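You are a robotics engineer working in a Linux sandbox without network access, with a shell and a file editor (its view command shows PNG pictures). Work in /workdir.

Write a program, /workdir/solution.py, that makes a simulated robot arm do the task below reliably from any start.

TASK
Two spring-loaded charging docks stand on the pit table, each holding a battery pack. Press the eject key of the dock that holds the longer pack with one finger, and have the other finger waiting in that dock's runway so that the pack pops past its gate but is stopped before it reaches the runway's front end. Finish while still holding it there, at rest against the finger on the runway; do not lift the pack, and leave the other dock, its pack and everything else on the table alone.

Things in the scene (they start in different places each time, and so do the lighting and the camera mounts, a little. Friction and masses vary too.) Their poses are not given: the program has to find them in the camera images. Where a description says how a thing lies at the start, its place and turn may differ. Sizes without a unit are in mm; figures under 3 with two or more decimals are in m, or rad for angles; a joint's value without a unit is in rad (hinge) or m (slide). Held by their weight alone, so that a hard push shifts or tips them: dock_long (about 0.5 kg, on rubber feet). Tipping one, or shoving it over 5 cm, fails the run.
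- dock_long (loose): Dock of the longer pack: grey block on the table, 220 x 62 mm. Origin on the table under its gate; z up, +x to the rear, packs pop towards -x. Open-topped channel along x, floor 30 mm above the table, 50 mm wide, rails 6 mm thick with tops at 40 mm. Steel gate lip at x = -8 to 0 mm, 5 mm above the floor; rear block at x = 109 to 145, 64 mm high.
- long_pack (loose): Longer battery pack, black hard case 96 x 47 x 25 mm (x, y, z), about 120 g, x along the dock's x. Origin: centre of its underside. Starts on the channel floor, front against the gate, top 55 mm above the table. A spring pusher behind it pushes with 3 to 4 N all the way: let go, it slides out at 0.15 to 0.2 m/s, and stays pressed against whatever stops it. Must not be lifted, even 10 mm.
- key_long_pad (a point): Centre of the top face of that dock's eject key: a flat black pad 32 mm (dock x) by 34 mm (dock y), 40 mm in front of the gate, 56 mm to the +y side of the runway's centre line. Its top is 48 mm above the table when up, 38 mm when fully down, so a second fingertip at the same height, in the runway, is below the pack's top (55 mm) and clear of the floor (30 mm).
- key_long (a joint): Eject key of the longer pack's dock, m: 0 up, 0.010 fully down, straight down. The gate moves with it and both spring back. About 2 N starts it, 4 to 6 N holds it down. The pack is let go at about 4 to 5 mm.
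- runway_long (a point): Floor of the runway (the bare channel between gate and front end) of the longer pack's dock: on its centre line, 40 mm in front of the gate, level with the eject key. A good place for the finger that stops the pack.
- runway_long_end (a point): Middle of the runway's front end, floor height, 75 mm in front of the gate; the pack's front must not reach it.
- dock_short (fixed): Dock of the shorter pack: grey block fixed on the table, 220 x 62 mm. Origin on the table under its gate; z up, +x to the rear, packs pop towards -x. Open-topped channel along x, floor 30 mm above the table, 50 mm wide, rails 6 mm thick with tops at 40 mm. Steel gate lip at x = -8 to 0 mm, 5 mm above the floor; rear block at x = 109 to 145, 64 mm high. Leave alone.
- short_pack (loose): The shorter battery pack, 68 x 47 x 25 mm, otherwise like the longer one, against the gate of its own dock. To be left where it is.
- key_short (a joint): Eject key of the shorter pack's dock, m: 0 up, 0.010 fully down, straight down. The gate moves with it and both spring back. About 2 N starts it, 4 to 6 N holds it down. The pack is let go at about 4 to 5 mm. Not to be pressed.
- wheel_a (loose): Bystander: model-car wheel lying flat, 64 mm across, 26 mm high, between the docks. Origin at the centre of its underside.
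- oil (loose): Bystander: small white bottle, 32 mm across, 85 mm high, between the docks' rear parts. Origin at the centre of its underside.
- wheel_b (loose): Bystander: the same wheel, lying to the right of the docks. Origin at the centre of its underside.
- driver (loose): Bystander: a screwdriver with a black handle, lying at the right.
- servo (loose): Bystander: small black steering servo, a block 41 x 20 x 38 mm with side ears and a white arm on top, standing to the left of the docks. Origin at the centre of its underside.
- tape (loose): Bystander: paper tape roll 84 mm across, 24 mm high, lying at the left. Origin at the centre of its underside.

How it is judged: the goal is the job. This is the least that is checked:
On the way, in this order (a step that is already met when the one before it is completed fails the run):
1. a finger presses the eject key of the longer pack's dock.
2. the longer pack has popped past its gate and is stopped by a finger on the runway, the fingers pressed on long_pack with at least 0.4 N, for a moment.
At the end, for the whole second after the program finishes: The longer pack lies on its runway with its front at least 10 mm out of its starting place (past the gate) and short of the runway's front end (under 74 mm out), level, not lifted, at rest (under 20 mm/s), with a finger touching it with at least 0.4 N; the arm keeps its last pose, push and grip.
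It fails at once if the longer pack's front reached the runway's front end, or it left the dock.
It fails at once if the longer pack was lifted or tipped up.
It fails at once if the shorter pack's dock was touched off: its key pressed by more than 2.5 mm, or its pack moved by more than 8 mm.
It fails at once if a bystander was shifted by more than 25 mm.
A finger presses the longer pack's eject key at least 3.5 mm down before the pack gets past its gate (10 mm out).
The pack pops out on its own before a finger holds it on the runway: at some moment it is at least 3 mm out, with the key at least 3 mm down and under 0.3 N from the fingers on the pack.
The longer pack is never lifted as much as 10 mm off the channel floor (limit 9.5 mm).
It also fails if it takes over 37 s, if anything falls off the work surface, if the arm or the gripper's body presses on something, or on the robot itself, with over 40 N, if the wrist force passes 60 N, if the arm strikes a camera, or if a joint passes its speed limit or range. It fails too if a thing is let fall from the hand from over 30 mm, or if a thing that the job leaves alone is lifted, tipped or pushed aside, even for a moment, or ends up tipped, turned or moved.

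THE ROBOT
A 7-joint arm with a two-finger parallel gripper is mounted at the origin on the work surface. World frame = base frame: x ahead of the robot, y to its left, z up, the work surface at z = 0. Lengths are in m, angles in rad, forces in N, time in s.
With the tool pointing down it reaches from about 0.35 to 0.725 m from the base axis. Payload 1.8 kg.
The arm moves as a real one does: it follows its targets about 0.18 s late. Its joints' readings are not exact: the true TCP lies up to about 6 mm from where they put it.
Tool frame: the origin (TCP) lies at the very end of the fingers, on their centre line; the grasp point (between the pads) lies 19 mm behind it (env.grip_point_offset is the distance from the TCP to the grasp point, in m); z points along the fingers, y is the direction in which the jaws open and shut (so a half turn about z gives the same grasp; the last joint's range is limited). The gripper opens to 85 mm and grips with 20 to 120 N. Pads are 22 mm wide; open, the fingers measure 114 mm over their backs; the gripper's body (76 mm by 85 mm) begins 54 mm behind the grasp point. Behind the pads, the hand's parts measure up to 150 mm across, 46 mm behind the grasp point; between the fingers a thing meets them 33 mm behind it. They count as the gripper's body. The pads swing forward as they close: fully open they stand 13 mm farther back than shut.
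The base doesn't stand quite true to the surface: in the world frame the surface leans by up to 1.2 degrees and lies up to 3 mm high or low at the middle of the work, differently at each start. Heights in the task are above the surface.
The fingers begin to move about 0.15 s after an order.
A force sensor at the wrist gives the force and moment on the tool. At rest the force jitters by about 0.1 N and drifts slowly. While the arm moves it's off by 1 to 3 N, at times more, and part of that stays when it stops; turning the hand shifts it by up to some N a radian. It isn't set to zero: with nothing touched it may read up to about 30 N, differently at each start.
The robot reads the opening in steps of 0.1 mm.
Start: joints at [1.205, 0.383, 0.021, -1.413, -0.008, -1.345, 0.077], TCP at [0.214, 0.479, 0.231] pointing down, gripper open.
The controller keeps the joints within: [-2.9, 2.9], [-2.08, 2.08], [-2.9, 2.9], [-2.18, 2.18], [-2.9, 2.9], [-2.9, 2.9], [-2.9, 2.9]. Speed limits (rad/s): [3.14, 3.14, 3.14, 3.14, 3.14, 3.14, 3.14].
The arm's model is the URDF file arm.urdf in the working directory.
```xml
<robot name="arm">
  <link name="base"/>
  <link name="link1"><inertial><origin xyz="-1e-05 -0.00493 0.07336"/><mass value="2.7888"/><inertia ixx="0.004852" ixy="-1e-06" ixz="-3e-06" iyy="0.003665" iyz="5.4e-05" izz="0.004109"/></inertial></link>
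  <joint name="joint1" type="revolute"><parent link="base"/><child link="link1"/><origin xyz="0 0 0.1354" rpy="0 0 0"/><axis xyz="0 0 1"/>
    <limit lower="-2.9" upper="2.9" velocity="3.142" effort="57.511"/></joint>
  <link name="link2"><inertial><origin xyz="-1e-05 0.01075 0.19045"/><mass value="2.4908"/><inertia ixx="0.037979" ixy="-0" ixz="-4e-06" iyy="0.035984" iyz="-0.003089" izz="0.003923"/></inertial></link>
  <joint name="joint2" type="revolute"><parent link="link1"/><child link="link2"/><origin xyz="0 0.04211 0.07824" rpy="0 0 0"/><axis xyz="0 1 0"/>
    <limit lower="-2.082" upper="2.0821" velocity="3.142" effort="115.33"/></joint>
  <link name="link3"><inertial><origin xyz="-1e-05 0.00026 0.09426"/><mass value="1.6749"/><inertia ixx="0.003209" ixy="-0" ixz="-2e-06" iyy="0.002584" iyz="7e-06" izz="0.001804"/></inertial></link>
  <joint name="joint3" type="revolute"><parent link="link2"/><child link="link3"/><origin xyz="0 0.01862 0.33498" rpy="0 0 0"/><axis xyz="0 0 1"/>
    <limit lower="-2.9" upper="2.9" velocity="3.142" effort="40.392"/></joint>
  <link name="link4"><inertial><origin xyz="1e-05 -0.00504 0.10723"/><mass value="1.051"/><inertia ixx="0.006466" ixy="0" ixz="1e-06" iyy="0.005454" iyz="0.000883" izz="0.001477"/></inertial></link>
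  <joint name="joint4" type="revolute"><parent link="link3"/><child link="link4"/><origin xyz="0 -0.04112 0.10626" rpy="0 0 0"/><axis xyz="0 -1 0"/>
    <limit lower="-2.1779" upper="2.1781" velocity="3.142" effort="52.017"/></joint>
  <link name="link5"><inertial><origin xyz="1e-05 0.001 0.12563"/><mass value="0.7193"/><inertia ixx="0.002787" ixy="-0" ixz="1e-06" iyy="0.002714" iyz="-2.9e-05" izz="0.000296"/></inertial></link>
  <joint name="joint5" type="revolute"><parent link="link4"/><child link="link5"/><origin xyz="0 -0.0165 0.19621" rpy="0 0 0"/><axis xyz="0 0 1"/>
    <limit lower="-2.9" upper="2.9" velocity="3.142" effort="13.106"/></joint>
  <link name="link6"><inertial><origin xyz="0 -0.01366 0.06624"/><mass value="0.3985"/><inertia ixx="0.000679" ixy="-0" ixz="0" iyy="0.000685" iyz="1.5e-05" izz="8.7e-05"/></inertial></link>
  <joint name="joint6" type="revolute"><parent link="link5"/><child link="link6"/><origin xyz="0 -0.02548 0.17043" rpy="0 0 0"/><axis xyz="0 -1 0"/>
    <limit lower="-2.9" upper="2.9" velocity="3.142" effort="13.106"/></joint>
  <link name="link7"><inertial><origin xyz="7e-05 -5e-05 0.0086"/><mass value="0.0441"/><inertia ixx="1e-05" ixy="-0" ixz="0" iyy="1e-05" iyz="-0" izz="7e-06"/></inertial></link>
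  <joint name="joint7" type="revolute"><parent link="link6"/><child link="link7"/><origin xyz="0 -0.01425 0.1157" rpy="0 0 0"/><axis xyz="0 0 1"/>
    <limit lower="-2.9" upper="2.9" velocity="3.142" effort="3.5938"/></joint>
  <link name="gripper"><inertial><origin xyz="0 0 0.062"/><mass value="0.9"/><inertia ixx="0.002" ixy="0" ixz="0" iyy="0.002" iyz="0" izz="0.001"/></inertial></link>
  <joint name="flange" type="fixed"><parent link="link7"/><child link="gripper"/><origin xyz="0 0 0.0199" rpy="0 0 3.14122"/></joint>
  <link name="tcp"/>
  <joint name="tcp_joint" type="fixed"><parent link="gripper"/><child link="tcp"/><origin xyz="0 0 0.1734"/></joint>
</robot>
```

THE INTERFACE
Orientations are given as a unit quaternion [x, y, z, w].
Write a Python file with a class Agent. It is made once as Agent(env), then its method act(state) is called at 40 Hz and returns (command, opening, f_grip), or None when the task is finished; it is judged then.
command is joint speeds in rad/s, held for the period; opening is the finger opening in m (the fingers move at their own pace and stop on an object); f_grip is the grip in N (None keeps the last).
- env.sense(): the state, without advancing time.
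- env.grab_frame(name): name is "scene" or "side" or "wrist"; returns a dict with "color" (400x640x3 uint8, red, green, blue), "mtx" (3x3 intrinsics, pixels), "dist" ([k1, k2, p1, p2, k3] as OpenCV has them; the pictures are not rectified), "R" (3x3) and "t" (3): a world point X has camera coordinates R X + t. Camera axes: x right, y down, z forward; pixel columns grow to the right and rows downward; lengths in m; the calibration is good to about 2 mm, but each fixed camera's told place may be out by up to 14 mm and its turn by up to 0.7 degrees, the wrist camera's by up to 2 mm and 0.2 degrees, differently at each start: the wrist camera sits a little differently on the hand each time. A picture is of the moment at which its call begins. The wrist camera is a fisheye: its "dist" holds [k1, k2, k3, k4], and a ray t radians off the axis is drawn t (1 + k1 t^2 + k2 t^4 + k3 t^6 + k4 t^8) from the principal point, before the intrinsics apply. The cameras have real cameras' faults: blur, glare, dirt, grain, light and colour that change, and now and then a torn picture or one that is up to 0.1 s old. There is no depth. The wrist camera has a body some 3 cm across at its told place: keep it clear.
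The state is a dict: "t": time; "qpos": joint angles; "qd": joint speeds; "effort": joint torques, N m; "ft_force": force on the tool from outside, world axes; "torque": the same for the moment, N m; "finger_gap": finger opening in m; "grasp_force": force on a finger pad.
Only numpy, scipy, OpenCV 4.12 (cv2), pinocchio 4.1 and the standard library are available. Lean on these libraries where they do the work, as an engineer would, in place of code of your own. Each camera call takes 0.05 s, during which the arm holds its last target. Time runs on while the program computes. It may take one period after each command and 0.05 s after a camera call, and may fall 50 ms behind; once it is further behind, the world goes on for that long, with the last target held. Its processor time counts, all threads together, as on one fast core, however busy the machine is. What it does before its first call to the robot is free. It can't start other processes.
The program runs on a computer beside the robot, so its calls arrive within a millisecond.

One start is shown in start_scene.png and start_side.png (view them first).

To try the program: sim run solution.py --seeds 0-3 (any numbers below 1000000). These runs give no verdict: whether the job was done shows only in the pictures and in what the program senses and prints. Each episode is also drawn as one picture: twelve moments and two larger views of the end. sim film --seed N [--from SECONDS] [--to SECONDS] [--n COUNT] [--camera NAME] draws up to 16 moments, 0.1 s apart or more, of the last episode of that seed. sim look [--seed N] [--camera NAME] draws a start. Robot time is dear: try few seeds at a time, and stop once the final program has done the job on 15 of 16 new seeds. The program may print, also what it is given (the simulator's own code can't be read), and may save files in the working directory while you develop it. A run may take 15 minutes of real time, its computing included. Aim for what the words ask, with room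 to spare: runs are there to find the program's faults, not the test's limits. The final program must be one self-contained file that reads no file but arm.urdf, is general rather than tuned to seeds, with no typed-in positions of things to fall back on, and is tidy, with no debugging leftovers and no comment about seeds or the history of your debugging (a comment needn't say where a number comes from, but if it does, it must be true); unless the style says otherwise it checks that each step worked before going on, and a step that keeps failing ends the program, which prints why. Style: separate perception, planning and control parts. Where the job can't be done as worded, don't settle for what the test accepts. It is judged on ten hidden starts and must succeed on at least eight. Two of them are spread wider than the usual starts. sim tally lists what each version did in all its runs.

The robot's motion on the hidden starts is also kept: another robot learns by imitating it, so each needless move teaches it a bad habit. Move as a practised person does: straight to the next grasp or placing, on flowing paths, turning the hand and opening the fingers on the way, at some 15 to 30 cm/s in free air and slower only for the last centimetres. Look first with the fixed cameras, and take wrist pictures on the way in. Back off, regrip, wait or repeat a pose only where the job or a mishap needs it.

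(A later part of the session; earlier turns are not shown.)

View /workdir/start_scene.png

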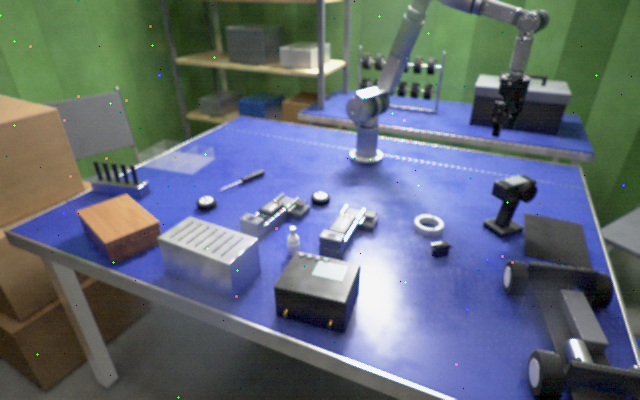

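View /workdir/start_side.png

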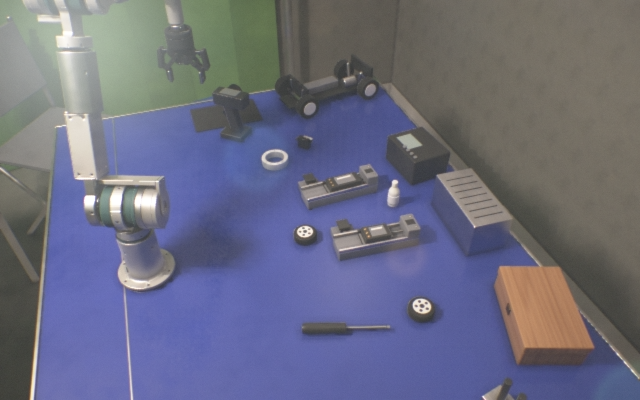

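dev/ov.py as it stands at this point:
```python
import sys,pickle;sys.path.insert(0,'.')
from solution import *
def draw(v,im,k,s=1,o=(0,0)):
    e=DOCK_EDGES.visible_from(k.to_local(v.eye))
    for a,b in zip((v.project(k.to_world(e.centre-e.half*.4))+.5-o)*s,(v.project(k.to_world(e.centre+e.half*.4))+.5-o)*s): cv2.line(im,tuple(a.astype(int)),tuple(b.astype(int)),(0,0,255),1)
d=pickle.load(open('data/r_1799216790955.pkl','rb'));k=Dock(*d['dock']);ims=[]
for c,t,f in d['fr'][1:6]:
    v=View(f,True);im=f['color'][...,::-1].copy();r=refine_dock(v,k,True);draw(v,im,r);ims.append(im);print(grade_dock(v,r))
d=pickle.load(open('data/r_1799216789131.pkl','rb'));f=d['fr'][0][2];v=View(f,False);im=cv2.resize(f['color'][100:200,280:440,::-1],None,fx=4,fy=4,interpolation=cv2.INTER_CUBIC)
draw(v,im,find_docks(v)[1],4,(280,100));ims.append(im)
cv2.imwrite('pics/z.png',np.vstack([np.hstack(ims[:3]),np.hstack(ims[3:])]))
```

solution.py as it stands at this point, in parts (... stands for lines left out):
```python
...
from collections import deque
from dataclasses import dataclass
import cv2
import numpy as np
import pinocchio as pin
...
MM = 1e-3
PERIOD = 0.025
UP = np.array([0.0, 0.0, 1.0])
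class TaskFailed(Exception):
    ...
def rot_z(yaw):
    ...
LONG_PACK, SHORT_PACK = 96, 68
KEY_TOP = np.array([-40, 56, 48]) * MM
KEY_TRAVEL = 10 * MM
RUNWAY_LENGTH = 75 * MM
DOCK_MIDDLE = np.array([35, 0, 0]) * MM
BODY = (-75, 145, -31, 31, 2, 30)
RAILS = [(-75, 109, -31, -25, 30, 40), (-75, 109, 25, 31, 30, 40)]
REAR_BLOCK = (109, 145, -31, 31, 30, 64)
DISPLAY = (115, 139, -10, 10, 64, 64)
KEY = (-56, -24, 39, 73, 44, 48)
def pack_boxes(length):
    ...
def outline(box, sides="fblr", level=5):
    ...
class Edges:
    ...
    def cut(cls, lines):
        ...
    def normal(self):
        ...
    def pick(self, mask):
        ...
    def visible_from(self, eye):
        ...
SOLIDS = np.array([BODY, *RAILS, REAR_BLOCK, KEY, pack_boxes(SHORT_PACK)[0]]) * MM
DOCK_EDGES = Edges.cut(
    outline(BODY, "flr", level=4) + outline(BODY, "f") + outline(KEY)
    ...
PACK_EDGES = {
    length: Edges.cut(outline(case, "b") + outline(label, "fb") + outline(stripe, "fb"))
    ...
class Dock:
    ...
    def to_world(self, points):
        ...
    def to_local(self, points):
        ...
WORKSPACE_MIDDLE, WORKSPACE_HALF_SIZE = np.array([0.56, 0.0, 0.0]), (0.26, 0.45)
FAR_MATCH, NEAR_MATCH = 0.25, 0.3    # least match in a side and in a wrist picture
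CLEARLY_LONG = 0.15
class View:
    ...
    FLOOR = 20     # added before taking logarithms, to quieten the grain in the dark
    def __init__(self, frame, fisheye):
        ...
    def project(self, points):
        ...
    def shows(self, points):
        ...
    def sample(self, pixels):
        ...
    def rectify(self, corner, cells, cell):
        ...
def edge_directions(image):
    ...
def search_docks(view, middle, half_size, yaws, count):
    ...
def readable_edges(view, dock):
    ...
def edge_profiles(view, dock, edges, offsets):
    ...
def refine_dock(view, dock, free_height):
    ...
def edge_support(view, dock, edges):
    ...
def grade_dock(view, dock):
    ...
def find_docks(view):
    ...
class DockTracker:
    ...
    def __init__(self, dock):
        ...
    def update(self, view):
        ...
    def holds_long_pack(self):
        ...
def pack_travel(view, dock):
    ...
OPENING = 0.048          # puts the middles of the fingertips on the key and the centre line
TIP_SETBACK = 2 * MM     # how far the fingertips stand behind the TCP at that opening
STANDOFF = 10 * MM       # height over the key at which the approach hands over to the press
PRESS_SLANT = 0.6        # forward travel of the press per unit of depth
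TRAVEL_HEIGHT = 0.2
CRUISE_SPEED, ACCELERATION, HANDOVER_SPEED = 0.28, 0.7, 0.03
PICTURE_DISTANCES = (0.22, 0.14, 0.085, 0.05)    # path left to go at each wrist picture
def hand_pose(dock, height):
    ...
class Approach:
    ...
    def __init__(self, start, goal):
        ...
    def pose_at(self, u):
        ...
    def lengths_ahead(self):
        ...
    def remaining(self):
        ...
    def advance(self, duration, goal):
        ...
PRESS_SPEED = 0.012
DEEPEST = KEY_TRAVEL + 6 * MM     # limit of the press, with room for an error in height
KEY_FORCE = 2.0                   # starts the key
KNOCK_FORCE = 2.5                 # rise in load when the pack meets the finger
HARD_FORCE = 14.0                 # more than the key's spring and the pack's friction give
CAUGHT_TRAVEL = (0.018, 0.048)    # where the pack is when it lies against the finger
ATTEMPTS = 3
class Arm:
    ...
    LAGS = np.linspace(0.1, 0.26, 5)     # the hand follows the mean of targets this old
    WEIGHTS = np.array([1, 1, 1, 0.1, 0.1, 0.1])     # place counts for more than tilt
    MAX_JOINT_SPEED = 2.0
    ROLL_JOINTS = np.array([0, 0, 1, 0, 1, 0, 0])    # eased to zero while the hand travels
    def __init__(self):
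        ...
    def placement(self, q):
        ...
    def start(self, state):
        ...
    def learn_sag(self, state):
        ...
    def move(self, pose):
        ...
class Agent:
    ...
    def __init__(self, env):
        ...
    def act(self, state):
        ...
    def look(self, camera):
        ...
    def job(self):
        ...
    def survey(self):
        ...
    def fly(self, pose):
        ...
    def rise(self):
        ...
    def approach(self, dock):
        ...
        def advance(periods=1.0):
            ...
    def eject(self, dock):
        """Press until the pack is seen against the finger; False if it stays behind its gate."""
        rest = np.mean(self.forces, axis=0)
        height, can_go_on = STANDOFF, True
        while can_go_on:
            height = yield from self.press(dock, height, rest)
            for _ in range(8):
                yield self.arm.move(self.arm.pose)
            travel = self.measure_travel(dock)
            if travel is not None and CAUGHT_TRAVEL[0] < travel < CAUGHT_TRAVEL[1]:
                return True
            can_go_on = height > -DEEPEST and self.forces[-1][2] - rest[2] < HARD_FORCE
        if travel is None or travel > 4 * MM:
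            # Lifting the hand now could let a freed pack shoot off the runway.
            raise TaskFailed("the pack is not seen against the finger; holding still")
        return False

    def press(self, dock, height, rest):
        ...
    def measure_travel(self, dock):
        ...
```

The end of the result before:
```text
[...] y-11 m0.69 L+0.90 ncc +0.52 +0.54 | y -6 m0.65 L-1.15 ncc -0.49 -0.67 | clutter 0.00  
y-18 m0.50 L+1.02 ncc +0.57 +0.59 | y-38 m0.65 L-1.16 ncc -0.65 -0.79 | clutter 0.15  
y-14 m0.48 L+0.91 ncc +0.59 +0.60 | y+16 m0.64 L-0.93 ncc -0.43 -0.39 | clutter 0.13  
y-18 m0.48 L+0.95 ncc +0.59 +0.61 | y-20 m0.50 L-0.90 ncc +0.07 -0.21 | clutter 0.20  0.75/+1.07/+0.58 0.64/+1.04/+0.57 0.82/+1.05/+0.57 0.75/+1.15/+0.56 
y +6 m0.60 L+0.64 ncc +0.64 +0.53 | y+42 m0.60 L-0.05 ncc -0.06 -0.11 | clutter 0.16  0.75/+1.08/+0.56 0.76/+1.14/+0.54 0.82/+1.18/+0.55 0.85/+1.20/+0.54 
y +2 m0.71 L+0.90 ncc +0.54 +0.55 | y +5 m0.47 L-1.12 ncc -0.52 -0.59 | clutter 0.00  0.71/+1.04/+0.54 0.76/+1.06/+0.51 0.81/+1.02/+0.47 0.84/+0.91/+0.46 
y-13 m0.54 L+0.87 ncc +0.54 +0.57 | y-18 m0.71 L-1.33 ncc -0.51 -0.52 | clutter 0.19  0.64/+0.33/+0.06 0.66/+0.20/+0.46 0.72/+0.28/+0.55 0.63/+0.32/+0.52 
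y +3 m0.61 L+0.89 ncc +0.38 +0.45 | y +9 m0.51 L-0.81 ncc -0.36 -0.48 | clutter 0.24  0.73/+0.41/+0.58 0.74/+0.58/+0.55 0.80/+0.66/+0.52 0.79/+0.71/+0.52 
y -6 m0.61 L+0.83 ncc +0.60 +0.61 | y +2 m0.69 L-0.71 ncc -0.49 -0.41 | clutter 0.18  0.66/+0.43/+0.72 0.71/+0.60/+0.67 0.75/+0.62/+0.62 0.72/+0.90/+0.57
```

```bash
cd /workdir; python3 - <<'E'
s=open('solution.py').read()
a='''CAUGHT_TRAVEL[1]:
'''
s=s.replace(a,a+'''                print(f"Done: the pack lies against the finger, {travel / MM:.0f} mm out.")
''')
open('solution.py','w').write(s)
E
mv data/r_* old/
cat solution.py dev/wrap.py - > dev/fault.py <<'E'
_B=Agent
class Agent(_B):
    n=0
    def survey(s): return super().survey()[::-1]
    def eject(s,d):
        s.n+=1;print('eject',s.n,s.state['t'])
        if s.n==1:
            s.env_press=s.press
            def short(dock,h,rest):
                yield from ()
                return -1
            s.press=short
        else: s.press=s.env_press
        return (yield from super().eject(d))
E
sim run dev/fault.py --seeds 22; cat solution.py; awk 'length>100' solution.py
```

```text
seed 22: ran (10.67 s, 0.12 s of it while the program computed)
  peaks (forces smoothed over 0.04 s; joint_speed as a share of its limit): {'wrist_N': 7.78, 'joint_speed': 0.19}
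  printed:
    [532 -211 0.0 y6.1 m0.60 L+0.64] [585 268 -0.0 y41.9 m0.60 L-0.05]
     wrist z364 [583 255 -8.4 y41.3 m0.72 L-1.22] 1 False
     wrist z345 [583 256 -8.4 y40.8 m0.66 L-1.24] 2 True
     wrist z319 [583 256 -8.4 y40.4 m0.70 L-1.02] 3 True
     wrist z287 [583 257 -7.7 y40.7 m0.70 L-1.07] 3 True
     wrist z338 [530 -218 -4.9 y6.3 m0.64 L+1.14] 1 False
     wrist z328 [529 -217 -5.4 y5.9 m0.80 L+1.05] 2 True
     wrist z311 [529 -217 -5.1 y5.9 m0.84 L+1.04] 3 True
     wrist z286 [529 -217 -5.7 y5.6 m0.83 L+1.02] 3 True
    eject 1 5.625
     travel -0.001
     wrist z329 [530 -216 -4.0 y6.2 m0.85 L+1.08] 1 False
     wrist z337 [530 -216 -4.4 y6.2 m0.88 L+1.13] 2 True
     wrist z329 [529 -216 -5.0 y6.2 m0.84 L+1.09] 3 True
     wrist z294 [529 -216 -5.4 y6.1 m0.84 L+1.07] 3 True
    eject 2 8.075
     travel 0.033
    Done: the pack lies against the finger, 33 mm out.
    /workdir/data/r_1799216941158.pkl
seed 22 drawn, picture: /workdir/pics/film_35_22.png
1 run
"""Eject the longer battery pack from its dock and catch it on the runway.

The side camera finds the docks and tells the packs apart. The hand then sweeps in on one
curve while the wrist camera corrects the aim, and comes straight down with one finger on
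the eject key and the other in the runway.
"""
from collections import deque
from dataclasses import dataclass

import cv2
import numpy as np
import pinocchio as pin

cv2.setNumThreads(1)

MM = 1e-3
PERIOD = 0.025
UP = np.array([0.0, 0.0, 1.0])


class TaskFailed(Exception):
    """A step did not work; the message says why."""


def rot_z(yaw):
    return pin.rpy.rpyToMatrix(0.0, 0.0, float(yaw))


# ---------------------------------------------------------------------------------------
# Dock model. Boxes are (x0, x1, y0, y1, z0, z1) in mm in the dock's frame.
# ---------------------------------------------------------------------------------------

LONG_PACK, SHORT_PACK = 96, 68
KEY_TOP = np.array([-40, 56, 48]) * MM
KEY_TRAVEL = 10 * MM
RUNWAY_LENGTH = 75 * MM
DOCK_MIDDLE = np.array([35, 0, 0]) * MM

BODY = (-75, 145, -31, 31, 2, 30)
RAILS = [(-75, 109, -31, -25, 30, 40), (-75, 109, 25, 31, 30, 40)]
REAR_BLOCK = (109, 145, -31, 31, 30, 64)
DISPLAY = (115, 139, -10, 10, 64, 64)
KEY = (-56, -24, 39, 73, 44, 48)


def pack_boxes(length):
    """The case, its label and the label's white stripe."""
    middle = length / 2 + 3
    return [(0, length, -23.5, 23.5, 30, 55),
            (middle - 0.3 * length, middle + 0.3 * length, -17, 17, 55, 55),
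            (middle - 0.23 * length, middle + 0.23 * length, 4.5, 11, 55, 55)]


def outline(box, sides="fblr", level=5):
    """Front, back, left and right edges of a box's top (or bottom) as (x0, y0, x1, y1, z)."""
    x0, x1, y0, y1 = box[:4]
    ends = {"f": (x0, y0, x0, y1), "b": (x1, y0, x1, y1),
            "l": (x0, y1, x1, y1), "r": (x0, y0, x1, y0)}
    return [ends[side] + (box[level],) for side in sides]


@dataclass
class Edges:
    """Short horizontal pieces of edge, each along or across the dock."""
    centre: np.ndarray
    half: np.ndarray
    across: np.ndarray

    @classmethod
    def cut(cls, lines):
        centre, half, across = [], [], []
        for x0, y0, x1, y1, z in lines:
            span = np.array([x1 - x0, y1 - y0, 0.0])
            count = max(1, round(np.linalg.norm(span) / (11 if x0 == x1 else 18)))
            for k in range(count):
                centre.append([x0, y0, z] + span * (k + 0.5) / count)
                half.append(span / count / 2)
                across.append(x0 == x1)
        return cls(np.array(centre) * MM, np.array(half) * MM, np.array(across))

    @property
    def normal(self):
        return np.where(self.across[:, None], [1.0, 0, 0], [0, 1.0, 0])

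    def pick(self, mask):
        return Edges(self.centre[mask], self.half[mask], self.across[mask])

    def visible_from(self, eye):
        """The pieces that no part of the dock hides from a point in the dock's frame."""
        ray = (eye - self.centre + 1e-9)[:, None]
        low = (SOLIDS[:, 0::2] + 0.3 * MM - self.centre[:, None]) / ray
        high = (SOLIDS[:, 1::2] - 0.3 * MM - self.centre[:, None]) / ray
        enter = np.minimum(low, high).max(axis=2)
        leave = np.maximum(low, high).min(axis=2)
        return self.pick(~((leave > enter) & (leave > 0)).any(axis=1))


SOLIDS = np.array([BODY, *RAILS, REAR_BLOCK, KEY, pack_boxes(SHORT_PACK)[0]]) * MM
DOCK_EDGES = Edges.cut(
    outline(BODY, "flr", level=4) + outline(BODY, "f") + outline(KEY)
    + outline(RAILS[0], "lr") + outline(RAILS[1], "lr")
    + outline(REAR_BLOCK) + outline(DISPLAY)
    + outline(pack_boxes(SHORT_PACK)[0], "flr")
    + outline((22, 57, -17, 17, 55, 55), "lr"))
PACK_EDGES = {
    length: Edges.cut(outline(case, "b") + outline(label, "fb") + outline(stripe, "fb"))
    for length in (LONG_PACK, SHORT_PACK) for case, label, stripe in [pack_boxes(length)]}


@dataclass
class Dock:
    """A dock's pose and the evidence for it in one picture."""
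    origin: np.ndarray
    yaw: float
    match: float = 0.0       # 0 to 1: how well the model's edges lie on the picture's
    longness: float = 0.0    # above 0 for the long pack, below 0 for the short one

    def to_world(self, points):
        return points @ rot_z(self.yaw).T + self.origin

    def to_local(self, points):
        return (points - self.origin) @ rot_z(self.yaw)


# ---------------------------------------------------------------------------------------
# Perception
# ---------------------------------------------------------------------------------------

WORKSPACE_MIDDLE, WORKSPACE_HALF_SIZE = np.array([0.56, 0.0, 0.0]), (0.26, 0.45)
FAR_MATCH, NEAR_MATCH = 0.25, 0.3    # least match in a side and in a wrist picture
CLEARLY_LONG = 0.15


class View:
    """One picture with its calibration, sampled at world points."""

    FLOOR = 20     # added before taking logarithms, to quieten the grain in the dark

    def __init__(self, frame, fisheye):
        self.rotation, self.shift = np.asarray(frame["R"]), np.asarray(frame["t"])
        self.matrix, self.dist = np.asarray(frame["mtx"]), np.asarray(frame["dist"])
        self.fisheye = fisheye
        self.eye = -self.rotation.T @ self.shift
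        self.image = cv2.GaussianBlur(cv2.log(frame["color"].astype(np.float32) + self.FLOOR),
                                      (0, 0), 0.7)

    def project(self, points):
        rays = (points.reshape(-1, 3) @ self.rotation.T + self.shift)[None]
        rays[..., 2] = np.maximum(rays[..., 2], MM)
        model = cv2.fisheye if self.fisheye else cv2
        pixels = model.projectPoints(rays, np.zeros(3), np.zeros(3), self.matrix, self.dist)[0]
        return pixels.reshape(*points.shape[:-1], 2).astype(np.float32)

    def shows(self, points):
        """Which points lie inside the picture and are not burnt out by glare."""
        pixels = self.project(points)
        inside = ((pixels > 3) & (pixels < np.array(self.image.shape[1::-1]) - 4)).all(axis=-1)
        return inside & (self.sample(pixels[None])[0].min(axis=-1) < np.log(245 + self.FLOOR))

    def sample(self, pixels):
        return cv2.remap(self.image, pixels, None, cv2.INTER_LINEAR,
                         borderMode=cv2.BORDER_REPLICATE)

    def rectify(self, corner, cells, cell):
        """The picture laid on a horizontal grid; rows run along y, columns along x."""
        stride = 8
        nx, ny = -(-np.asarray(cells) // stride) + 2
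        xs, ys = (((np.arange(n) - 0.5) * stride - 0.5) * cell for n in (nx, ny))
        knots = np.stack(np.meshgrid(xs, ys, [0.0]), axis=-1)[:, :, 0] + corner
        pixels = cv2.resize(self.project(knots), None, fx=stride, fy=stride)
        return self.sample(pixels[stride:stride + cells[1], stride:stride + cells[0]])


def edge_directions(image):
    """Saturated edge strength times the cosine and sine of twice the edge's direction."""
    gx, gy = (cv2.Sobel(image, -1, dx, 1 - dx, scale=1 / 8) for dx in (1, 0))
    xx, yy, xy = (cv2.transform(a * b, np.ones((1, 3))) for a, b in ((gx, gx), (gy, gy), (gx, gy)))
    strength = xx + yy + 0.08 ** 2
    return (yy - xx) / strength, -2 * xy / strength


def search_docks(view, middle, half_size, yaws, count):
    """The best `count` dock poses whose middles lie in a horizontal rectangle.

    The picture is rectified once for each height at which the model has edges, so that
    moving the model over the table only shifts its edges within these layers.
    """
    cell, margin = 3 * MM, 44
    nx, ny = (2 * np.round(np.asarray(half_size) / cell) + 1).astype(int)
    corner = middle - np.array([nx // 2, ny // 2, 0]) * cell
    layers = {z: edge_directions(view.rectify(corner + [-margin * cell, -margin * cell, z],
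                                              (nx + 2 * margin, ny + 2 * margin), cell))
              for z in np.unique(DOCK_EDGES.centre[:, 2])}
    best = np.full((ny, nx), -np.inf, np.float32)
    best_yaw = np.zeros_like(best)
    for yaw in yaws:
        turn = rot_z(yaw)
        edges = DOCK_EDGES.visible_from((view.eye - middle) @ turn + DOCK_MIDDLE)
        along = {z: cv2.addWeighted(c, np.cos(2 * yaw), s, np.sin(2 * yaw), 0)
                 for z, (c, s) in layers.items()}
        cells = np.rint((edges.centre - DOCK_MIDDLE) @ turn.T / cell).astype(int) + margin
        sums = np.zeros((2, ny, nx), np.float32)
        for (i, j, _), z, across in zip(cells, edges.centre[:, 2], edges.across):
            sums[int(across)] += along[z][j:j + ny, i:i + nx]
        score = sums[0] / np.sum(~edges.across) - sums[1] / np.sum(edges.across)
        best_yaw[score > best] = yaw
        np.maximum(best, score, out=best)
    docks = []
    for _ in range(count):
        j, i = np.unravel_index(best.argmax(), best.shape)
        yaw = float(best_yaw[j, i])
        docks.append(Dock(corner + [i * cell, j * cell, 0] - rot_z(yaw) @ DOCK_MIDDLE, yaw))
        cv2.circle(best, (int(i), int(j)), 8, -10.0, -1)
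    return docks


def readable_edges(view, dock):
    """The dock's edges that the picture can show, or None if they are too few to go by."""
    edges = DOCK_EDGES.visible_from(dock.to_local(view.eye))
    edges = edges.pick(view.shows(dock.to_world(edges.centre)))
    enough = min(edges.across.sum(), (~edges.across).sum()) >= 8
    return edges if enough else None


def edge_profiles(view, dock, edges, offsets):
    """Edge strength, 0 to 1, of each piece when moved along its normal by each offset."""
    along = np.linspace(-0.7, 0.7, 4)[:, None, None]
    ends = [edges.centre + along * edges.half + offset * edges.normal
            for offset in np.linspace(offsets[0], offsets[-1], 5)]
    knots = view.project(dock.to_world(np.array(ends))).reshape(5, -1)
    weights = np.array([np.interp(np.linspace(0, 4, len(offsets)), np.arange(5), unit)
                        for unit in np.eye(5)], np.float32)
    pixels = (weights.T @ knots).reshape(len(offsets), -1, 2)
    colour = view.sample(pixels).reshape(len(offsets), len(along), -1, 3).mean(axis=1)
    slope = np.linalg.norm(np.gradient(colour, offsets / MM, axis=0), axis=-1).T
    return slope / (slope + 0.08)


def refine_dock(view, dock, free_height):
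    """Pull the model's edges onto the picture's."""
    offsets = np.linspace(-7, 7, 29) * MM
    stiffness = np.diag([1e-3, 1e-3, 1e-3 if free_height else 1e6, 1e-5])
    for widths in ((3.0, 2.5, 2.0, 2.0), (1.5, 1.5, 1.2, 1.2, 1.0, 1.0)):
        edges = readable_edges(view, dock)
        if edges is None:
            break
        strength = edge_profiles(view, dock, edges, offsets) ** 3
        normal, ray = edges.normal, edges.centre - dock.to_local(view.eye)
        jacobian = np.column_stack([normal[:, :2], -(ray * normal).sum(axis=1) / ray[:, 2],
                                    np.cross(edges.centre, normal)[:, 2]])
        step = np.zeros(4)
        for width in widths:
            miss = offsets - (jacobian @ step)[:, None]
            pull = strength * np.exp(-0.5 * (miss / (width * MM)) ** 2)
            step = np.linalg.solve(jacobian.T * pull.sum(axis=1) @ jacobian + stiffness,
                                   jacobian.T @ (pull @ offsets))
        dock = Dock(dock.to_world(step[:3]), dock.yaw + step[3])
    return dock


def edge_support(view, dock, edges):
    """For each piece, near 1 on an edge of its own direction, 0 or less elsewhere."""
    normal = edges.normal
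    tangent = normal[:, [1, 0, 2]]
    points = edges.centre + np.linspace(-0.6, 0.6, 3)[:, None, None] * edges.half
    probes = np.array([points + normal * MM, points - normal * MM,
                       points + tangent * MM, points - tangent * MM])
    colour = view.sample(view.project(dock.to_world(probes)).reshape(12, -1, 2))
    colour = colour.reshape(4, 3, -1, 3)
    over, along = (((colour[k] - colour[k + 1]) ** 2).sum(axis=-1).mean(axis=0) for k in (0, 2))
    return (over - along) / (over + along + 0.06 ** 2)


def grade_dock(view, dock):
    """Set the dock's match, for which every part must be there, and its longness."""
    edges = readable_edges(view, dock)
    if edges is None:
        return dock
    support = edge_support(view, dock, edges)
    section = np.digitize(edges.centre[:, 0], np.array([-5, 100]) * MM)
    parts = 2 * section + edges.across
    counts = np.bincount(parts)
    shares = np.maximum(np.bincount(parts, support) / np.maximum(counts, 1), 0.04)
    dock.match = float(np.exp(np.average(np.log(shares), weights=np.sqrt(counts))))
    dock.longness = float(edge_support(view, dock, PACK_EDGES[LONG_PACK]).mean()
                          - edge_support(view, dock, PACK_EDGES[SHORT_PACK]).mean())
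    return dock


def find_docks(view):
    """Up to two docks in a picture of the whole workspace, the longer pack's first."""
    guesses = search_docks(view, WORKSPACE_MIDDLE, WORKSPACE_HALF_SIZE,
                           np.radians(np.arange(-90, 91, 3)), count=8)
    fits = [grade_dock(view, refine_dock(view, guess, free_height=False)) for guess in guesses]
    docks = []
    for fit in sorted(fits, key=lambda dock: -dock.match):
        gaps = [np.linalg.norm(fit.to_world(DOCK_MIDDLE) - dock.to_world(DOCK_MIDDLE))
                for dock in docks]
        if fit.match > FAR_MATCH and min(gaps, default=np.inf) > 0.1:
            docks.append(fit)
    return sorted(docks[:2], key=lambda dock: -dock.longness)


class DockTracker:
    """Follows one dock through the wrist pictures.

    A late or torn picture gives a wrong pose, so a pose is confirmed only when two
    pictures agree on it.
    """

    def __init__(self, dock):
        self.dock = dock
        self.first_longness = dock.longness
        self.fits = deque(maxlen=3)
        self.confirmed = False

    def update(self, view):
        reach = 0.04 if self.confirmed else 0.07
        guesses = search_docks(view, self.dock.to_world(DOCK_MIDDLE), (reach, reach),
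                               self.dock.yaw + np.radians([-6, -3, 0, 3, 6]), count=2)
        fit = max((grade_dock(view, refine_dock(view, guess, free_height=True))
                   for guess in guesses), key=lambda dock: dock.match)
        if fit.match < NEAR_MATCH:
            return
        agrees = any(np.linalg.norm(fit.to_world(KEY_TOP) - other.to_world(KEY_TOP)) < 4 * MM
                     and abs(fit.yaw - other.yaw) < np.radians(3) for other in self.fits)
        self.fits.append(fit)
        if agrees or not self.confirmed:
            self.dock, self.confirmed = fit, agrees

    @property
    def holds_long_pack(self):
        return self.first_longness + sum(fit.longness for fit in self.fits) > 0


def pack_travel(view, dock):
    """How far the long pack has slid out, or None if the picture does not show it."""
    shifts = np.arange(-5 * MM, RUNWAY_LENGTH, MM)
    edges = PACK_EDGES[LONG_PACK]
    moved = Edges((edges.centre - shifts[:, None, None] * [1, 0, 0]).reshape(-1, 3),
                  np.tile(edges.half, (len(shifts), 1)), np.tile(edges.across, len(shifts)))
    support = edge_support(view, dock, moved).reshape(len(shifts), -1).mean(axis=1)
    return float(shifts[support.argmax()]) if support.max() > NEAR_MATCH else None


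# ---------------------------------------------------------------------------------------
# Planning
# ---------------------------------------------------------------------------------------

OPENING = 0.048          # puts the middles of the fingertips on the key and the centre line
TIP_SETBACK = 2 * MM     # how far the fingertips stand behind the TCP at that opening
STANDOFF = 10 * MM       # height over the key at which the approach hands over to the press
PRESS_SLANT = 0.6        # forward travel of the press per unit of depth
TRAVEL_HEIGHT = 0.2
CRUISE_SPEED, ACCELERATION, HANDOVER_SPEED = 0.28, 0.7, 0.03
PICTURE_DISTANCES = (0.22, 0.14, 0.085, 0.05)    # path left to go at each wrist picture


def hand_pose(dock, height):
    """TCP position and yaw that put the fingertips `height` over the key and the runway.

    The way down slants towards the runway's front, so that the key's friction twists the
    hand as the pack will. That takes up the play in the last joint, which the pack's knock
    would otherwise whip through at close to the joint's speed limit.
    """
    offset = [PRESS_SLANT * height, 0, height - TIP_SETBACK]
    return np.append(dock.to_world(KEY_TOP * [1, 0.5, 1] + offset), dock.yaw)


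class Approach:
    """A Bezier curve in (x, y, z, yaw) that ends going straight down; its goal may move."""

    def __init__(self, start, goal):
        self.start, self.goal = start, goal
        self.progress = 0.0
        self.speed = 0.0

    def pose_at(self, u):
        u = np.asarray(u)[..., None]
        above, near = self.goal.copy(), self.goal.copy()
        above[2] = self.start[2]
        near[2] += 0.07
        halfway = (self.start + above) / 2
        v = 1 - u
        return (v ** 4 * self.start + 4 * v ** 3 * u * halfway + 6 * (u * v) ** 2 * above
                + 4 * v * u ** 3 * near + u ** 4 * self.goal)

    def lengths_ahead(self):
        u = np.linspace(self.progress, 1, 60)
        steps = np.linalg.norm(np.diff(self.pose_at(u)[:, :3], axis=0), axis=1)
        return u, np.append(0, np.cumsum(steps))

    @property
    def remaining(self):
        return self.lengths_ahead()[1][-1]

    def advance(self, duration, goal):
        """Ease the goal towards `goal`, travel for `duration` and return the new pose."""
        self.goal = self.goal + (goal - self.goal) * duration / 0.2
        u, lengths = self.lengths_ahead()
        self.speed = min(CRUISE_SPEED, self.speed + ACCELERATION * duration,
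                         HANDOVER_SPEED + 2.2 * lengths[-1])
        self.progress = float(np.interp(self.speed * duration, lengths, u))
        return self.pose_at(self.progress)


# ---------------------------------------------------------------------------------------
# Control
# ---------------------------------------------------------------------------------------

PRESS_SPEED = 0.012
DEEPEST = KEY_TRAVEL + 6 * MM     # limit of the press, with room for an error in height
KEY_FORCE = 2.0                   # starts the key
KNOCK_FORCE = 2.5                 # rise in load when the pack meets the finger
HARD_FORCE = 14.0                 # more than the key's spring and the pack's friction give
CAUGHT_TRAVEL = (0.018, 0.048)    # where the pack is when it lies against the finger
ATTEMPTS = 3


class Arm:
    """Turns hand poses (x, y, z, yaw; fingers down) into joint speeds."""

    LAGS = np.linspace(0.1, 0.26, 5)     # the hand follows the mean of targets this old
    WEIGHTS = np.array([1, 1, 1, 0.1, 0.1, 0.1])     # place counts for more than tilt
    MAX_JOINT_SPEED = 2.0
    ROLL_JOINTS = np.array([0, 0, 1, 0, 1, 0, 0])    # eased to zero while the hand travels

    def __init__(self):
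        self.model = pin.buildModelFromUrdf("arm.urdf")
        self.data = self.model.createData()
        self.tcp = self.model.getFrameId("tcp")
        self.target = self.pose = None
        self.sag = np.zeros(3)        # steady offset of the hand from its target
        self.sent = deque(maxlen=16)

    def placement(self, q):
        pin.framesForwardKinematics(self.model, self.data, np.asarray(q))
        return self.data.oMf[self.tcp].copy()

    def start(self, state):
        self.target = np.array(state["qpos"])
        hand = self.placement(self.target)
        self.pose = np.append(hand.translation,
                              np.arctan2(hand.rotation[1, 0], hand.rotation[0, 0]))

    def learn_sag(self, state):
        """Compare the hand's place with its lagged target; for free air only."""
        self.sent.append([state["t"], *self.placement(self.target).translation])
        times, *axes = np.array(self.sent).T
        lagged = np.array([np.interp(state["t"] - self.LAGS, times, axis) for axis in axes])
        error = self.placement(state["qpos"]).translation - lagged.mean(axis=1)
        speed = np.linalg.norm(lagged[:, 0] - lagged[:, -1]) / np.ptp(self.LAGS)
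        self.sag += (error - self.sag) * PERIOD / (0.25 + 3 * speed)

    def move(self, pose):
        """The joint speeds that bring the target to `pose` in one period."""
        sweep = np.linalg.norm(pose[:2] - self.pose[:2])
        self.pose = pose
        hand = self.placement(self.target)
        facing = rot_z(pose[3]) @ np.diag([1.0, -1.0, -1.0])
        error = np.append(pose[:3] - self.sag - hand.translation,
                          0.5 * pin.log3(facing @ hand.rotation.T))
        jacobian = pin.computeFrameJacobian(self.model, self.data, self.target, self.tcp,
                                            pin.LOCAL_WORLD_ALIGNED)
        error, jacobian = self.WEIGHTS * error, self.WEIGHTS[:, None] * jacobian
        free = np.ones(7, bool)
        for _ in range(2):     # the second pass does without joints that are at their limits
            usable = jacobian * free
            unroll = -4 * sweep * self.ROLL_JOINTS * free * self.target
            step = unroll + usable.T @ np.linalg.solve(usable @ usable.T + 1e-4 * np.eye(6),
                                                       error - usable @ unroll)
            free &= np.abs(self.target + step) < self.model.upperPositionLimit - 0.03
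        step /= max(1.0, np.abs(step).max() / (self.MAX_JOINT_SPEED * PERIOD))
        self.target = self.target + step
        return step / PERIOD


class Agent:
    """Runs the job as a generator that yields one set of joint speeds each period."""

    def __init__(self, env):
        self.env = env
        self.arm = Arm()
        self.state = None
        self.forces = deque(maxlen=10)
        self.steps = self.job()

    def act(self, state):
        self.state = state
        self.forces.append(np.asarray(state["ft_force"]))
        try:
            return next(self.steps), OPENING, None
        except StopIteration:
            return None
        except TaskFailed as reason:
            print(f"Stopped: {reason}")
            return None

    def look(self, camera):
        return View(self.env.grab_frame(camera), fisheye=camera == "wrist")

    def job(self):
        self.arm.start(self.state)
        docks = deque(self.survey())
        for attempt in range(ATTEMPTS):
            if attempt:
                yield from self.rise()
            dock = yield from self.approach(docks[0])
            if dock is None:
                trouble = "the wrist camera could not confirm a dock with the longer pack"
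                docks.rotate()
            elif (yield from self.eject(dock)):
                return
            else:
                trouble = "pressing the key did not let the pack go"
                docks[0] = dock
        raise TaskFailed(trouble)

    def survey(self):
        """The docks as the side camera sees them, the longer pack's first."""
        docks = []
        for _ in range(ATTEMPTS):
            found = find_docks(self.look("side"))
            if found and found[0].longness > CLEARLY_LONG:
                return found
            docks = max(docks, found, key=len)
        if not docks:
            raise TaskFailed("the side camera shows no dock")
        return docks

    def fly(self, pose):
        self.arm.learn_sag(self.state)
        return self.arm.move(pose)

    def rise(self):
        """Go straight up to travel height, to try again from there."""
        start = self.arm.pose
        for phase in np.linspace(0, np.pi, 36):
            lift = (TRAVEL_HEIGHT - start[2]) * (1 - np.cos(phase)) / 2
            yield self.fly(start + [0, 0, lift, 0])

    def approach(self, dock):
        """Sweep in to just over the key; returns the dock's pose, or None for a wrong dock."""
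        tracker = DockTracker(dock)
        path = Approach(self.arm.pose, hand_pose(dock, STANDOFF))

        def advance(periods=1.0):
            return self.fly(path.advance(periods * PERIOD, hand_pose(tracker.dock, STANDOFF)))

        for distance in PICTURE_DISTANCES:
            while path.remaining > distance + 4 * PERIOD * path.speed:
                yield advance()
            # The target stands still during a picture; make that time up on both sides.
            yield advance(1.5)
            yield advance(1.5)
            tracker.update(self.look("wrist"))
            yield advance(1.5)
            yield advance(1.5)
        for _ in range(6):
            if tracker.confirmed:
                break
            path.speed = 0.0
            for _ in range(4):
                yield self.fly(self.arm.pose)
            tracker.update(self.look("wrist"))
        if not (tracker.confirmed and tracker.holds_long_pack):
            return None
        while path.progress < 1:
            yield advance()
        return tracker.dock

    def eject(self, dock):
        """Press until the pack is seen against the finger; False if it stays behind its gate."""
        rest = np.mean(self.forces, axis=0)
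        height, can_go_on = STANDOFF, True
        while can_go_on:
            height = yield from self.press(dock, height, rest)
            for _ in range(8):
                yield self.arm.move(self.arm.pose)
            travel = self.measure_travel(dock)
            if travel is not None and CAUGHT_TRAVEL[0] < travel < CAUGHT_TRAVEL[1]:
                print(f"Done: the pack lies against the finger, {travel / MM:.0f} mm out.")
                return True
            can_go_on = height > -DEEPEST and self.forces[-1][2] - rest[2] < HARD_FORCE
        if travel is None or travel > 4 * MM:
            # Lifting the hand now could let a freed pack shoot off the runway.
            raise TaskFailed("the pack is not seen against the finger; holding still")
        return False

    def press(self, dock, height, rest):
        """Go down until the pack knocks on the finger or the way ends; returns the height."""
        while height > -DEEPEST:
            speed = np.interp(height, [0, 4 * MM], [PRESS_SPEED, HANDOVER_SPEED])
            height -= speed * PERIOD
            yield self.arm.move(hand_pose(dock, height))
            # The pack pushes the finger forwards, and its friction resists the descent.
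            forces = (np.array(self.forces) - rest) @ rot_z(dock.yaw)
            load = forces[:, 2] - forces[:, 0]
            on_key = forces[:3, 2].mean() > KEY_FORCE or height < -0.8 * KEY_TRAVEL
            knocked = on_key and load[-2:].mean() - load[-7:-3].mean() > KNOCK_FORCE
            if knocked or forces[-1, 2] > HARD_FORCE:
                break
        return height

    def measure_travel(self, dock):
        for _ in range(3):
            travel = pack_travel(self.look("wrist"), dock)
            if travel is not None:
                return travel
        return None
```

```bash
cd /workdir; python3 - <<'E'
s=open('solution.py').read()
def rep(a,b):
    global s
    assert s.count(a)==1,a
    s=s.replace(a,b)
rep("UP = np.array([0.0, 0.0, 1.0])\n","")
rep("and comes straight down with one finger on\nthe eject key","and comes down with one finger on the\neject key")
rep('''    + outline((22, 57, -17, 17, 55, 55), "lr"))''','''    + outline(LABEL_OVERLAP, "lr"))''')
rep("KEY = (-56, -24, 39, 73, 44, 48)\n","KEY = (-56, -24, 39, 73, 44, 48)\nLABEL_OVERLAP = (22, 57, -17, 17, 55, 55)    # covered by either pack's label\n")
rep("CLEARLY_LONG = 0.15\n","CLEARLY_LONG = 0.15                  # longness at which one side picture is enough\n")
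open('solution.py','w').write(s)
E
sim run solution.py --seeds 1000-1007
```

```text
seed 1000: ran (6.54 s, 0.14 s of it while the program computed)
  peaks (forces smoothed over 0.04 s; joint_speed as a share of its limit): {'wrist_N': 7.09, 'joint_speed': 0.41}
  printed:
    Done: the pack lies against the finger, 34 mm out.
seed 1001: ran (5.08 s, 0.18 s of it while the program computed)
  peaks (forces smoothed over 0.04 s; joint_speed as a share of its limit): {'wrist_N': 7.13, 'joint_speed': 0.27}
  printed:
    Done: the pack lies against the finger, 32 mm out.
seed 1002: ran (6.87 s, 0.19 s of it while the program computed)
  peaks (forces smoothed over 0.04 s; joint_speed as a share of its limit): {'wrist_N': 7.46, 'joint_speed': 0.22}
  printed:
    Done: the pack lies against the finger, 35 mm out.
seed 1003: ran (5.27 s, 0.29 s of it while the program computed)
  peaks (forces smoothed over 0.04 s; joint_speed as a share of its limit): {'wrist_N': 7.66, 'joint_speed': 0.39}
  printed:
    Done: the pack lies against the finger, 34 mm out.
seed 1004: ran (5.57 s, 0.19 s of it while the program computed)
  peaks (forces smoothed over 0.04 s; joint_speed as a share of its limit): {'wrist_N': 7.27, 'joint_speed': 0.22}
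  printed:
    Done: the pack lies against the finger, 37 mm out.
seed 1005: ran (5.38 s, 0.11 s of it while the program computed)
  peaks (forces smoothed over 0.04 s; joint_speed as a share of its limit): {'wrist_N': 7.15, 'joint_speed': 0.18}
  printed:
    Done: the pack lies against the finger, 31 mm out.
seed 1006: ran (6.07 s, 0.09 s of it while the program computed)
  peaks (forces smoothed over 0.04 s; joint_speed as a share of its limit): {'wrist_N': 7.37, 'joint_speed': 0.22}
  printed:
    Done: the pack lies against the finger, 32 mm out.
seed 1007: ran (6.17 s, 0.23 s of it while the program computed)
  peaks (forces smoothed over 0.04 s; joint_speed as a share of its limit): {'wrist_N': 7.29, 'joint_speed': 0.26}
  printed:
    Done: the pack lies against the finger, 32 mm out.
seed 1000 drawn, picture: /workdir/pics/film_43_1000.png
seed 1001 drawn, picture: /workdir/pics/film_43_1001.png
seed 1002 drawn, picture: /workdir/pics/film_43_1002.png
seed 1003 drawn, picture: /workdir/pics/film_43_1003.png
seed 1004 drawn, picture: /workdir/pics/film_43_1004.png
seed 1005 drawn, picture: /workdir/pics/film_43_1005.png
seed 1006 drawn, picture: /workdir/pics/film_43_1006.png
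seed 1007 drawn, picture: /workdir/pics/film_43_1007.png
8 run
```

```bash
cd /workdir; sim run solution.py --seeds 1008-1015 | grep -v drawn; sim tally; python3 -c "
import cv2,glob,numpy as np
f=sorted(glob.glob('pics/film_*_10[01][0-9].png'),key=lambda p:p[-8:]);r=[]
for p in f:
    i=cv2.imread(p)[675:];r.append(np.hstack([i[30:330,200:400],cv2.resize(i[40:400,740:1100],(300,300))]));cv2.putText(r[-1],p[-8:-4],(2,16),0,.6,(0,255,255),2)
cv2.imwrite('pics/z.png',np.vstack([np.hstack(r[i:i+4]) for i in range(0,16,4)]))"
```

View /workdir/pics/z.png

```text
seed 1008: ran (6.28 s, 0.18 s of it while the program computed)
  peaks (forces smoothed over 0.04 s; joint_speed as a share of its limit): {'wrist_N': 7.15, 'joint_speed': 0.2}
  printed:
    Done: the pack lies against the finger, 35 mm out.
seed 1009: ran (5.56 s, 0.11 s of it while the program computed)
  peaks (forces smoothed over 0.04 s; joint_speed as a share of its limit): {'wrist_N': 7.78, 'joint_speed': 0.18}
  printed:
    Done: the pack lies against the finger, 33 mm out.
seed 1010: ran (6.03 s, 0.28 s of it while the program computed)
  peaks (forces smoothed over 0.04 s; joint_speed as a share of its limit): {'wrist_N': 7.47, 'joint_speed': 0.23}
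  printed:
    Done: the pack lies against the finger, 32 mm out.
seed 1011: ran (6.49 s, 0.19 s of it while the program computed)
  peaks (forces smoothed over 0.04 s; joint_speed as a share of its limit): {'wrist_N': 6.91, 'joint_speed': 0.3}
  printed:
    Done: the pack lies against the finger, 32 mm out.
seed 1012: ran (5.38 s, 0.13 s of it while the program computed)
  peaks (forces smoothed over 0.04 s; joint_speed as a share of its limit): {'wrist_N': 7.2, 'joint_speed': 0.34}
  printed:
    Done: the pack lies against the finger, 34 mm out.
seed 1013: ran (5.67 s, 0.07 s of it while the program computed)
  peaks (forces smoothed over 0.04 s; joint_speed as a share of its limit): {'wrist_N': 7.87, 'joint_speed': 0.34}
  printed:
    Done: the pack lies against the finger, 32 mm out.
seed 1014: ran (6.28 s, 0.18 s of it while the program computed)
  peaks (forces smoothed over 0.04 s; joint_speed as a share of its limit): {'wrist_N': 7.88, 'joint_speed': 0.22}
  printed:
    Done: the pack lies against the finger, 33 mm out.
seed 1015: ran (6.36 s, 0.16 s of it while the program computed)
  peaks (forces smoothed over 0.04 s; joint_speed as a share of its limit): {'wrist_N': 7.07, 'joint_speed': 0.3}
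  printed:
    Done: the pack lies against the finger, 35 mm out.
8 run
version 1, dev/probe0.py: 10 runs, on seeds 0-9; peak wrist force 1 N, highest fall 0 mm, largest shift of a thing to be left alone 0 mm
version 2, dev/probe1.py: 3 runs, on seeds 10-12; peak wrist force 2 N, highest fall 0 mm, largest shift of a thing to be left alone 0 mm
version 3, dev/run.py: 3 runs, on seeds 10-12; peak wrist force 27 N, highest fall 0 mm, largest shift of a thing to be left alone 0 mm
version 4, dev/run.py: 4 runs, on seeds 3-6; peak wrist force 12 N, highest fall 0 mm, largest shift of a thing to be left alone 0 mm
version 5, dev/run.py: 4 runs, on seeds 3-6; peak wrist force 10 N, highest fall 0 mm, largest shift of a thing to be left alone 0 mm
version 6, dev/run.py: 4 runs, on seeds 3-6; peak wrist force 8 N, highest fall 0 mm, largest shift of a thing to be left alone 0 mm
version 7, dev/run.py: 6 runs, on seeds 20-25; peak wrist force 8 N, highest fall 0 mm, largest shift of a thing to be left alone 0 mm
version 8, dev/fault.py: 1 runs, on seeds 22; peak wrist force 8 N, highest fall 0 mm, largest shift of a thing to be left alone 0 mm
version 9, solution.py as it stands: 16 runs, on seeds 1000-1015; peak wrist force 8 N, highest fall 0 mm, largest shift of a thing to be left alone 0 mm
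```

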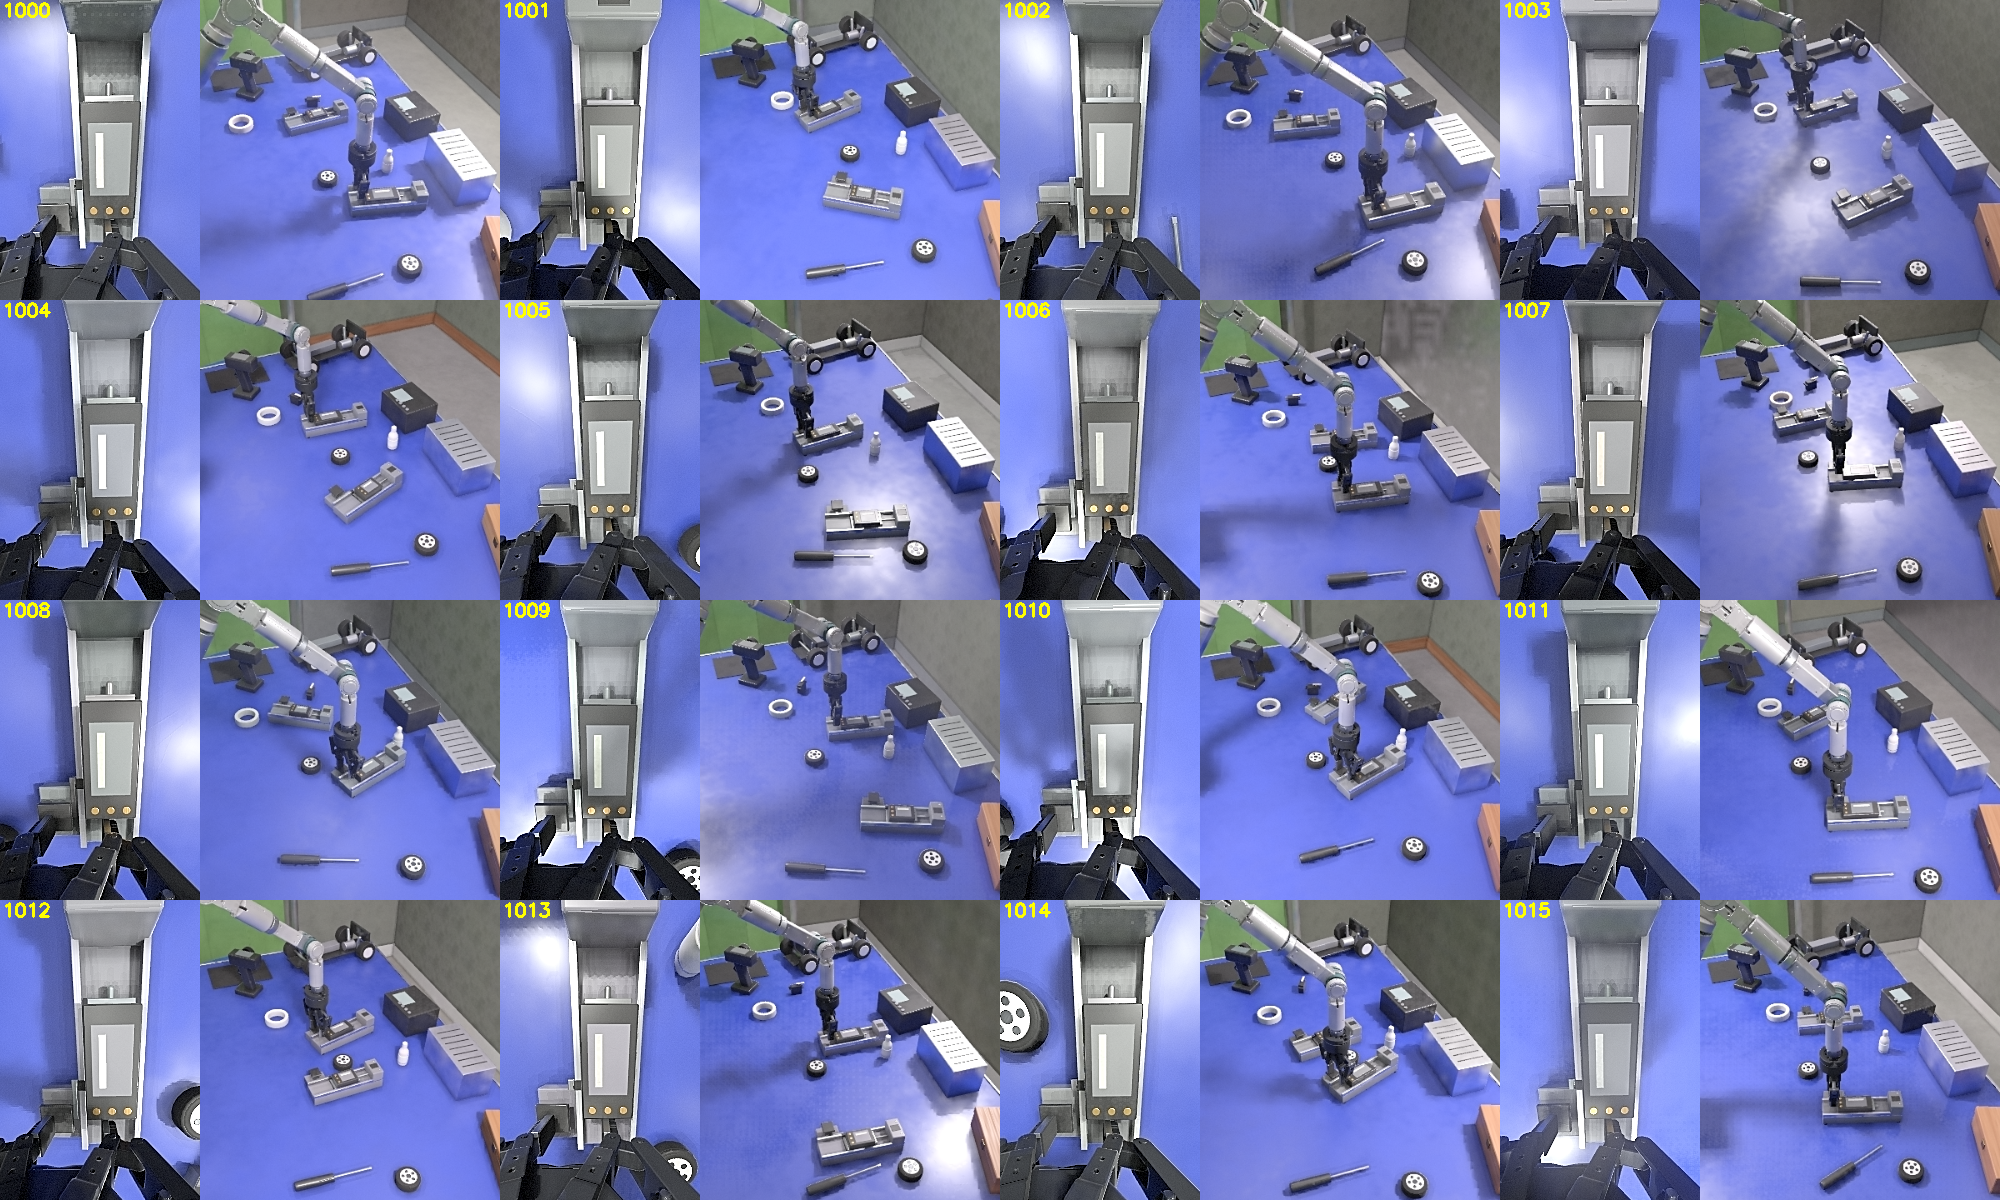

